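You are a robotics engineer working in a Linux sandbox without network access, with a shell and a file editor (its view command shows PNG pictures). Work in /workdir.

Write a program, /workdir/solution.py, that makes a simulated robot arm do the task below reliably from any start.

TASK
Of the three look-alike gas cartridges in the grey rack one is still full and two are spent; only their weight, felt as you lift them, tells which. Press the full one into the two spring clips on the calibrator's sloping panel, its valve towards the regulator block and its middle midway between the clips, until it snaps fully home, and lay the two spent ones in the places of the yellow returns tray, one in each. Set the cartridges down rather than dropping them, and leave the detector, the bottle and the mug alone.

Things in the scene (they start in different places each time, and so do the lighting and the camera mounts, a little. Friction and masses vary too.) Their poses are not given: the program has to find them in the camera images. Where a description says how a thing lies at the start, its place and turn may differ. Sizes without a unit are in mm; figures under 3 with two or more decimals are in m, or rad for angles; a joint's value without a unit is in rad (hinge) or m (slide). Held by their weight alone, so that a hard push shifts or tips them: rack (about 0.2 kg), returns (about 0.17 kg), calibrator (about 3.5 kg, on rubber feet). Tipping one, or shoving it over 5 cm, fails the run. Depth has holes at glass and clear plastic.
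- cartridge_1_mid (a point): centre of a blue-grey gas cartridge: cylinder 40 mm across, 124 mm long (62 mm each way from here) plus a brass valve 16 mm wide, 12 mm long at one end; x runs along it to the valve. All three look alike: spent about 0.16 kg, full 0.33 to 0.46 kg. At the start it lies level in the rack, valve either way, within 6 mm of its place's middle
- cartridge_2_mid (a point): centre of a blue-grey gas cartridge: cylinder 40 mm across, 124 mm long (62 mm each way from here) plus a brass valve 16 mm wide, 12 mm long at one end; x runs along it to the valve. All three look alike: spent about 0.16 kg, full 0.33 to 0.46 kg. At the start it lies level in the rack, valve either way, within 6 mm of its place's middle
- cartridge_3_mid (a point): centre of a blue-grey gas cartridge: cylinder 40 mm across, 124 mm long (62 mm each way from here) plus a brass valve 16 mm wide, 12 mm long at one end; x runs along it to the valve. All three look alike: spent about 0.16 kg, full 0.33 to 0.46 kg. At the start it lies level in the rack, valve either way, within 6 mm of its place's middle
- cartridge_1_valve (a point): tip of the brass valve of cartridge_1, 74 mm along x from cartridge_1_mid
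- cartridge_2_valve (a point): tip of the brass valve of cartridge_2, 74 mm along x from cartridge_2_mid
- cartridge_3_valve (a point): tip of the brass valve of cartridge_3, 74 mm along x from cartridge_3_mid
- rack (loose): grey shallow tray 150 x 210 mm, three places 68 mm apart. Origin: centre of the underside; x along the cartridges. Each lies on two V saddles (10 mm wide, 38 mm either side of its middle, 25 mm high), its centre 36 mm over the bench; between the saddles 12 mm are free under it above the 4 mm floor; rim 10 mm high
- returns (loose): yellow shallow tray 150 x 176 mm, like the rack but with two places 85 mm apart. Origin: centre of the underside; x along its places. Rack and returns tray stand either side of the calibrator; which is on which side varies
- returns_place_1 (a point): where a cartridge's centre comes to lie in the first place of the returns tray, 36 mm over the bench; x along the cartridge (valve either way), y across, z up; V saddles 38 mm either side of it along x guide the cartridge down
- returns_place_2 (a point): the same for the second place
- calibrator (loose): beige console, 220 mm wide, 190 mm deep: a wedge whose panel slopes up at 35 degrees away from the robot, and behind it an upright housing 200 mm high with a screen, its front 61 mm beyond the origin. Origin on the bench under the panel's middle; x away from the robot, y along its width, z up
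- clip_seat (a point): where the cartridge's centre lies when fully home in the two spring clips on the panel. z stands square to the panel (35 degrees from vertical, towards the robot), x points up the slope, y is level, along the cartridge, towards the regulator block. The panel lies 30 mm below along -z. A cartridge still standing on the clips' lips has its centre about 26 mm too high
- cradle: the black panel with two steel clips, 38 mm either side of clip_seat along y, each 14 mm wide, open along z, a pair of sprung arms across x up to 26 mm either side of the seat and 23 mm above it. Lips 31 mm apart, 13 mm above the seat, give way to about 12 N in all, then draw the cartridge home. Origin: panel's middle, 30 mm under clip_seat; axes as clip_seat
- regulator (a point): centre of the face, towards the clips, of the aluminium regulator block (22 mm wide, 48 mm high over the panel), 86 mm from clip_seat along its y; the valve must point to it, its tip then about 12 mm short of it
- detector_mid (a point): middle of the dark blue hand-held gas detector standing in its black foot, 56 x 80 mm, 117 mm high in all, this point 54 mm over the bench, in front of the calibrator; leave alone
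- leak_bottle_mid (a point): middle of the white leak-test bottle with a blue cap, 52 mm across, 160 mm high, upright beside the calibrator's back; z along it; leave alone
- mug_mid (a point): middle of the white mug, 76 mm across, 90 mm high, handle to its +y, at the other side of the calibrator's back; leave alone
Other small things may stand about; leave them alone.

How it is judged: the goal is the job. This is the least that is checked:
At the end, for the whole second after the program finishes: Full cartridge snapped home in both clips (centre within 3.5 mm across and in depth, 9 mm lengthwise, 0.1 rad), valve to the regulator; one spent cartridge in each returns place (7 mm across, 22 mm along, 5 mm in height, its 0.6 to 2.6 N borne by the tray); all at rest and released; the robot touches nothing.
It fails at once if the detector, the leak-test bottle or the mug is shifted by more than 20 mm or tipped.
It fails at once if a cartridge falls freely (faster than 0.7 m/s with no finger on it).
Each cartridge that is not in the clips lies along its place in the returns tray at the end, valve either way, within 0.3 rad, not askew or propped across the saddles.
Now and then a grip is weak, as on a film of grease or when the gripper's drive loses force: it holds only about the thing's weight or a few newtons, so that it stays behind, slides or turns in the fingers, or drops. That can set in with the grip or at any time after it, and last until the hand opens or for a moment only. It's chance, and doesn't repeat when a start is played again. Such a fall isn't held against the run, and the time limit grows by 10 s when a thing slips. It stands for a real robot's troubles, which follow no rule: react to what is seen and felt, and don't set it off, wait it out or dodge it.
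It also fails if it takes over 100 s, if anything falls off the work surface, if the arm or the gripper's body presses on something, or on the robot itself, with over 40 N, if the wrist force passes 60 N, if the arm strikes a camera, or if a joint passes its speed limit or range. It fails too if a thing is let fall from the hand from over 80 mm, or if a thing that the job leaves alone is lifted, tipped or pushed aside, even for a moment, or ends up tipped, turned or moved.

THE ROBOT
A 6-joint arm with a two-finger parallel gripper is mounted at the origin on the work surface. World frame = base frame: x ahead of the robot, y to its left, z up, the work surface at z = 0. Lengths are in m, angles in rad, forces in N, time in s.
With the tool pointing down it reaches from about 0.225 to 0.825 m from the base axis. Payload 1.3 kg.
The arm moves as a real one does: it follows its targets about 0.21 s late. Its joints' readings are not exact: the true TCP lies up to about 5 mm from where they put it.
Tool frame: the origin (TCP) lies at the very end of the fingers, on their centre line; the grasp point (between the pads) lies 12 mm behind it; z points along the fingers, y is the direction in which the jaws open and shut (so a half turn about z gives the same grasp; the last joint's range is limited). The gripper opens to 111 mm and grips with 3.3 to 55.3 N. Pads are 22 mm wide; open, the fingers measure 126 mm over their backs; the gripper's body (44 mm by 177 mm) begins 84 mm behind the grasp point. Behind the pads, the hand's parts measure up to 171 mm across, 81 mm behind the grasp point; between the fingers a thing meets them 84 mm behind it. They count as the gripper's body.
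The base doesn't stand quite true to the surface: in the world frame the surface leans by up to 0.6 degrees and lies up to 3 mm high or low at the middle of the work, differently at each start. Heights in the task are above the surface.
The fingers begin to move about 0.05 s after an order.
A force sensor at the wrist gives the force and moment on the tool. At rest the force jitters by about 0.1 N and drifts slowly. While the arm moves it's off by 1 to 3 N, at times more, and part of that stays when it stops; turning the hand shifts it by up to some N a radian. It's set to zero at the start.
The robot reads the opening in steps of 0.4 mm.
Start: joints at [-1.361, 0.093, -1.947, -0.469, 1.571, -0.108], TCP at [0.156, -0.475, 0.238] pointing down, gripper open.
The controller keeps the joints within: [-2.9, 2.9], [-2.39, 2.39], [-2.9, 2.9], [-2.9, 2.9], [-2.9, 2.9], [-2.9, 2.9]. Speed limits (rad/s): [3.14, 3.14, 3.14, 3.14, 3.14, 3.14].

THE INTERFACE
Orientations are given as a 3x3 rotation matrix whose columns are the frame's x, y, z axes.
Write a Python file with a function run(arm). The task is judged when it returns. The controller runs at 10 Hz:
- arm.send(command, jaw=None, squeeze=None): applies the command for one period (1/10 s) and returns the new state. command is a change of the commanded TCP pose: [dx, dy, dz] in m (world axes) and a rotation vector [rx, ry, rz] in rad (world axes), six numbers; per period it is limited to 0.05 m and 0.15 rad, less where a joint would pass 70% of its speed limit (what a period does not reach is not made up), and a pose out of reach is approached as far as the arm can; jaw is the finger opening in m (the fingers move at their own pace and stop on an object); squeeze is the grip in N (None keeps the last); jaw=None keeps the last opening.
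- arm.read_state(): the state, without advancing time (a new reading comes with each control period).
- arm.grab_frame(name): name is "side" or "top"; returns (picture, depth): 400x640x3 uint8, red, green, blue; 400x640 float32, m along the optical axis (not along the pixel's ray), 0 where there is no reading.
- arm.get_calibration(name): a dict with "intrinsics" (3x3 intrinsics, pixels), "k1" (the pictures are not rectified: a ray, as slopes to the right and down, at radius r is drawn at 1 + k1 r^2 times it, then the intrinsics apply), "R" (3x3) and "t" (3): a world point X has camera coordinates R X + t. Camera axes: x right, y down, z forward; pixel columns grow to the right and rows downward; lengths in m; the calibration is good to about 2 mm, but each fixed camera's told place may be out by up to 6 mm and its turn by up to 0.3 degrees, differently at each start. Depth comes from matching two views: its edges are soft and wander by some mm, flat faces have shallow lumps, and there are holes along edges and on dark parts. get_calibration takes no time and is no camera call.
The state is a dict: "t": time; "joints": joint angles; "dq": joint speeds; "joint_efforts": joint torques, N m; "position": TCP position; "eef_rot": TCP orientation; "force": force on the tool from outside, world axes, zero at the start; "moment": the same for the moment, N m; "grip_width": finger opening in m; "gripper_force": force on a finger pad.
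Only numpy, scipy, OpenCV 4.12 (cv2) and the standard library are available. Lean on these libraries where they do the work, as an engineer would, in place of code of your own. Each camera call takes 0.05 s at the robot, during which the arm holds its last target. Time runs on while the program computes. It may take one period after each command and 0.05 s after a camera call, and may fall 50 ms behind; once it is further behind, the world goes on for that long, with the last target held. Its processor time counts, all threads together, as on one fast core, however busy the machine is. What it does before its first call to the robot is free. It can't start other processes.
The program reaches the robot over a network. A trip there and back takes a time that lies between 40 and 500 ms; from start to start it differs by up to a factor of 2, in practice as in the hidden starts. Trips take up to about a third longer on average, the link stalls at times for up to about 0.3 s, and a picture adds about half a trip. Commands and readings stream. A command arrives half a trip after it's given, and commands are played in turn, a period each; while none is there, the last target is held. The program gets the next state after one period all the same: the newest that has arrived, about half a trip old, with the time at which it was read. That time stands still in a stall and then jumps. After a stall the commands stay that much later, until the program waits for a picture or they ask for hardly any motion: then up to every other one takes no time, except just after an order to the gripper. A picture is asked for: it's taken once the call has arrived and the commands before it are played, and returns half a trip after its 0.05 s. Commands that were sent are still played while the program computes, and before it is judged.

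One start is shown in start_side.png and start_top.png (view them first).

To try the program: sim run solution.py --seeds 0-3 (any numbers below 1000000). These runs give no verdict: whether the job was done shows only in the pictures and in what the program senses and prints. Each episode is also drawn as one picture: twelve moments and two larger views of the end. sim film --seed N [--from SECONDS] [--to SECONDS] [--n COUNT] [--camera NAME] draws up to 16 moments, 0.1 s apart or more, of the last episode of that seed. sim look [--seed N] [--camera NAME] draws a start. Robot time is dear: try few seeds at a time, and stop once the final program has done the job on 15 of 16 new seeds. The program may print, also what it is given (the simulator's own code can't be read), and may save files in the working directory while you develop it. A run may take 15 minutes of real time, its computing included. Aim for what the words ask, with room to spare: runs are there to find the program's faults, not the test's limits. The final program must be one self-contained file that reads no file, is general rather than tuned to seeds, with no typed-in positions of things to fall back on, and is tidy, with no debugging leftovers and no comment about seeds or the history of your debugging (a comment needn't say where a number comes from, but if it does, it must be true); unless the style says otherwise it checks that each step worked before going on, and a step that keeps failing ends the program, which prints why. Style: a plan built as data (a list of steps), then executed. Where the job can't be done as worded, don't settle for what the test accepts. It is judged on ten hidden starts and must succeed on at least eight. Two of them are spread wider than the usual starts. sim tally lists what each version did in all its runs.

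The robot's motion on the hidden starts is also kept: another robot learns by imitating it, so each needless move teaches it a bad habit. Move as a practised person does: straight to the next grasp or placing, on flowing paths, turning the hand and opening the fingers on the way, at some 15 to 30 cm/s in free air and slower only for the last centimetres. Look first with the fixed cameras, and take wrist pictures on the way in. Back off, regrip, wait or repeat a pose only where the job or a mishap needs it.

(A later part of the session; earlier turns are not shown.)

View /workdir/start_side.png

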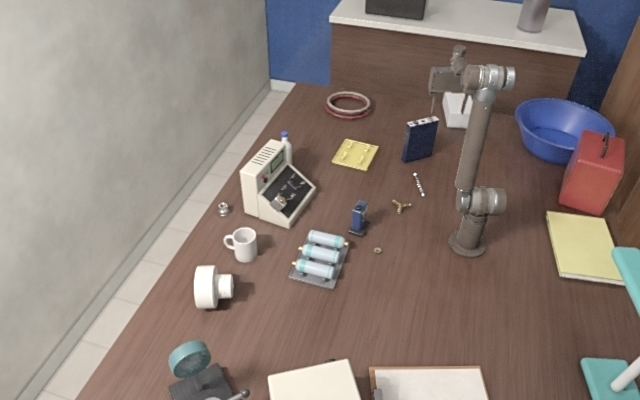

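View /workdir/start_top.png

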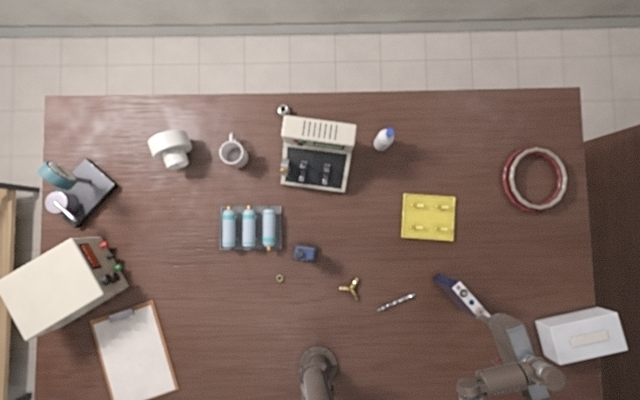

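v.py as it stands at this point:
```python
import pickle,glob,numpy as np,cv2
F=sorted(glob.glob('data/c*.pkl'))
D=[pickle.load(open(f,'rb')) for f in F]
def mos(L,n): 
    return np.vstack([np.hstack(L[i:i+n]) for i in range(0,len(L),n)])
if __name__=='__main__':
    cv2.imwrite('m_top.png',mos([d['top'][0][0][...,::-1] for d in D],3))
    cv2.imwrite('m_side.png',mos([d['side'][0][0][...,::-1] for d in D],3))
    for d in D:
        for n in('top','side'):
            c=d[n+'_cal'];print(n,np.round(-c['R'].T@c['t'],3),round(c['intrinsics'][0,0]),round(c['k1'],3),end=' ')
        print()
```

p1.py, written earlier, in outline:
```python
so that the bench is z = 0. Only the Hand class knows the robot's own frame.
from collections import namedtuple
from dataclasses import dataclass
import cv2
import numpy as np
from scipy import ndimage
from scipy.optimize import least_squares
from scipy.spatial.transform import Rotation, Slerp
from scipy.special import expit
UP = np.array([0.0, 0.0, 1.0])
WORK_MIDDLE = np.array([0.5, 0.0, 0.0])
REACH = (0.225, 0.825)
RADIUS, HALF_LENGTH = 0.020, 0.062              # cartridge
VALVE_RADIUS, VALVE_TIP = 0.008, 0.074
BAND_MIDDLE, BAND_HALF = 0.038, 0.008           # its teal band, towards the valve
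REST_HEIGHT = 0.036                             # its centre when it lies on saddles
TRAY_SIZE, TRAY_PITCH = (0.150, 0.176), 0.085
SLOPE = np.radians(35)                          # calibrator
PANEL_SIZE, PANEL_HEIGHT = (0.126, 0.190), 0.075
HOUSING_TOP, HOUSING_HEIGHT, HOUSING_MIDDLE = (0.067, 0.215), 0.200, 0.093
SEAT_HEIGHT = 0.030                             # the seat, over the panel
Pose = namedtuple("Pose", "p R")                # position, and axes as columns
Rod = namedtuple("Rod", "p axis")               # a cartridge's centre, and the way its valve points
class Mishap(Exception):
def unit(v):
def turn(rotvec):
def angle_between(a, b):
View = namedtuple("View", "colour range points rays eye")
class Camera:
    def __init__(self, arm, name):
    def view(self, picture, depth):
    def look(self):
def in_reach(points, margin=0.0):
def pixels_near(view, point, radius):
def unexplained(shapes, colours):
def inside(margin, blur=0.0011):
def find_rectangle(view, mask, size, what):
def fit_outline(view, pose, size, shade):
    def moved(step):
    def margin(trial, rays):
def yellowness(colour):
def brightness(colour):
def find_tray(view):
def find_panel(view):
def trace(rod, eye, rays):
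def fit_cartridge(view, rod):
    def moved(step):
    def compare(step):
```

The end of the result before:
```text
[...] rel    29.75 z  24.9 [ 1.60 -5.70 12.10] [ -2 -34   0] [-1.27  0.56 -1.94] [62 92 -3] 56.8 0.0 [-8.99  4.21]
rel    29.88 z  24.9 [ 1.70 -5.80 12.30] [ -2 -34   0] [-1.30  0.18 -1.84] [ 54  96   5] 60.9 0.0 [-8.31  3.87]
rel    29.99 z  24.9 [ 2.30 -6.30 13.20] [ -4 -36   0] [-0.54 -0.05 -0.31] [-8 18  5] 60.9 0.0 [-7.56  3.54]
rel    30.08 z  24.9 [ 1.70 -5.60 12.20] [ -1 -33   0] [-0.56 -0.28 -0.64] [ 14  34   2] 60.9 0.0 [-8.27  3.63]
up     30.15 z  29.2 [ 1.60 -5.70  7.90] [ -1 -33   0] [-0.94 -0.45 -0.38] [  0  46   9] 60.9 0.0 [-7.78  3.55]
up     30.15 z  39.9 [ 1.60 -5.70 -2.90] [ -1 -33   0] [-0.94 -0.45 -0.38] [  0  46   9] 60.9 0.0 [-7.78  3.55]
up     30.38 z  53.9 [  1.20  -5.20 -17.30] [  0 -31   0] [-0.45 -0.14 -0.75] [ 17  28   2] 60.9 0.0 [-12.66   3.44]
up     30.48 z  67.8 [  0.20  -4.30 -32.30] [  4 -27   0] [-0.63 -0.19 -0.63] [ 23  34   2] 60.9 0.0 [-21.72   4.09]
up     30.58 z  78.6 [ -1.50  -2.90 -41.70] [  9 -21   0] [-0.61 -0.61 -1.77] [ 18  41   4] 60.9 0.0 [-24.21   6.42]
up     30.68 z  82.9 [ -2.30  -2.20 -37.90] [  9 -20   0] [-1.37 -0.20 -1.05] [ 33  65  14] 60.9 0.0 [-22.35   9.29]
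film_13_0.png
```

```bash
cd /workdir; cat > t3.py <<'E'
from v import *
import p1
from p1 import *
np.set_printoptions(precision=4,suppress=True,linewidth=200)
for d in D: print(d['state']['t'],d['state']['joints'],d['state']['position'],Rotation.from_matrix(d['state']['eef_rot']@np.diag([1,-1,-1])).as_rotvec())
d=pickle.load(open('log/probe.pkl','rb'))
def cam(k):
    c=Camera.__new__(Camera);vars(c).update(d[k]);return c
T,S=cam('T'),cam('S');L=[];print(d['off'],T.rise,S.rise)
for top,side,s in d['F']:
    p=d['Rl'].T@(s['position']-d['off']-WORK_MIDDLE)+WORK_MIDDLE
    r=min(d['rs'],key=lambda r:np.linalg.norm(r[0]-p));g=Rod(p+s['eef_rot'][:,2]*.0015,r[1])
    for c,f in((T,top),(S,side)):
        q=fit_cartridge(c.view(*f),g);print(c.name,q and ((q.p-g.p)*1e3,q.axis-g.axis),p1.DBG[-1:])
    L+=[cv2.resize(top[0][130:330,340:600,::-1],None,fx=2.5,fy=2.5),cv2.resize(side[0][20:220,250:510,::-1],None,fx=2.5,fy=2.5)]
cv2.imwrite('a.png',mos(L[::2]+L[1::2],3))
E
python3 t3.py
```

View /workdir/a.png

```text
0.0 [-1.3599  0.1039 -1.9538 -0.4595  1.5704 -0.1076] [ 0.1556 -0.4706  0.2285] [ 0.0193  0.022  -1.2522]
0.0 [-1.3645  0.1039 -1.9538 -0.4595  1.5657 -0.1076] [ 0.1524 -0.4715  0.2285] [ 0.0156  0.0253 -1.2568]
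0.0 [-1.3649  0.1039 -1.9538 -0.4595  1.5649 -0.1076] [ 0.152  -0.4716  0.2285] [ 0.015   0.0259 -1.2571]
0.0 [-1.3563  0.0928 -1.9476 -0.4596  1.576  -0.1076] [ 0.1589 -0.4718  0.2368] [ 0.0113  0.0043 -1.2487]
0.0 [-1.3586  0.1039 -1.9538 -0.4595  1.5721 -0.1076] [ 0.1566 -0.4703  0.2285] [ 0.0206  0.0208 -1.251 ]
0.0 [-1.357   0.1043 -1.9482 -0.4589  1.5755 -0.1076] [ 0.1585 -0.4718  0.2307] [ 0.0201  0.0148 -1.2493]
0.0 [-1.3638  0.1043 -1.9482 -0.4589  1.5653 -0.1076] [ 0.153  -0.4734  0.2307] [ 0.012   0.0221 -1.2561]
0.0 [-1.3593  0.1039 -1.9538 -0.4595  1.5707 -0.1076] [ 0.1559 -0.4705  0.2285] [ 0.0195  0.0218 -1.2516]
0.0 [-1.362   0.1043 -1.9483 -0.4589  1.5678 -0.1076] [ 0.1544 -0.473   0.2307] [ 0.0141  0.0203 -1.2543]
0.0 [-1.3639  0.0928 -1.9541 -0.4595  1.5676 -0.1076] [ 0.153  -0.4709  0.2338] [ 0.0094  0.0155 -1.2562]
0.0 [-1.3598  0.1039 -1.9538 -0.4596  1.5725 -0.1076] [ 0.1561 -0.4705  0.2285] [ 0.0209  0.0205 -1.2522]
0.0 [-1.3648  0.1043 -1.9482 -0.4589  1.5651 -0.1076] [ 0.1525 -0.4735  0.2307] [ 0.0119  0.0222 -1.2571]
[-0.003  -0.0024  0.0007] 0.007825694007698392 -0.004472189414655123
top (array([-0.9918,  1.4323,  2.0255]), array([ 0.0023, -0.0247, -0.0275])) [(np.float64(0.37), np.float64(0.79), np.int64(93))]
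side (array([-8.4111,  1.2847,  4.3424]), array([ 0.0037, -0.0604, -0.0566])) [(np.float64(0.32), np.float64(1.66), np.int64(137))]
top (array([-0.8077,  0.7112,  2.4115]), array([ 0.0026, -0.0326, -0.0026])) [(np.float64(0.38), np.float64(0.76), np.int64(91))]
side (array([-10.7806,  -1.5351,   2.5669]), array([ 0.0037, -0.0591, -0.0217])) [(np.float64(0.32), np.float64(1.89), np.int64(142))]
top None [(np.float64(0.15), np.float64(0.66), np.int64(77))]
side (array([-7.8799, -0.9027,  2.9858]), array([ 0.005 , -0.0486, -0.0511])) [(np.float64(0.35), np.float64(1.82), np.int64(150))]
```

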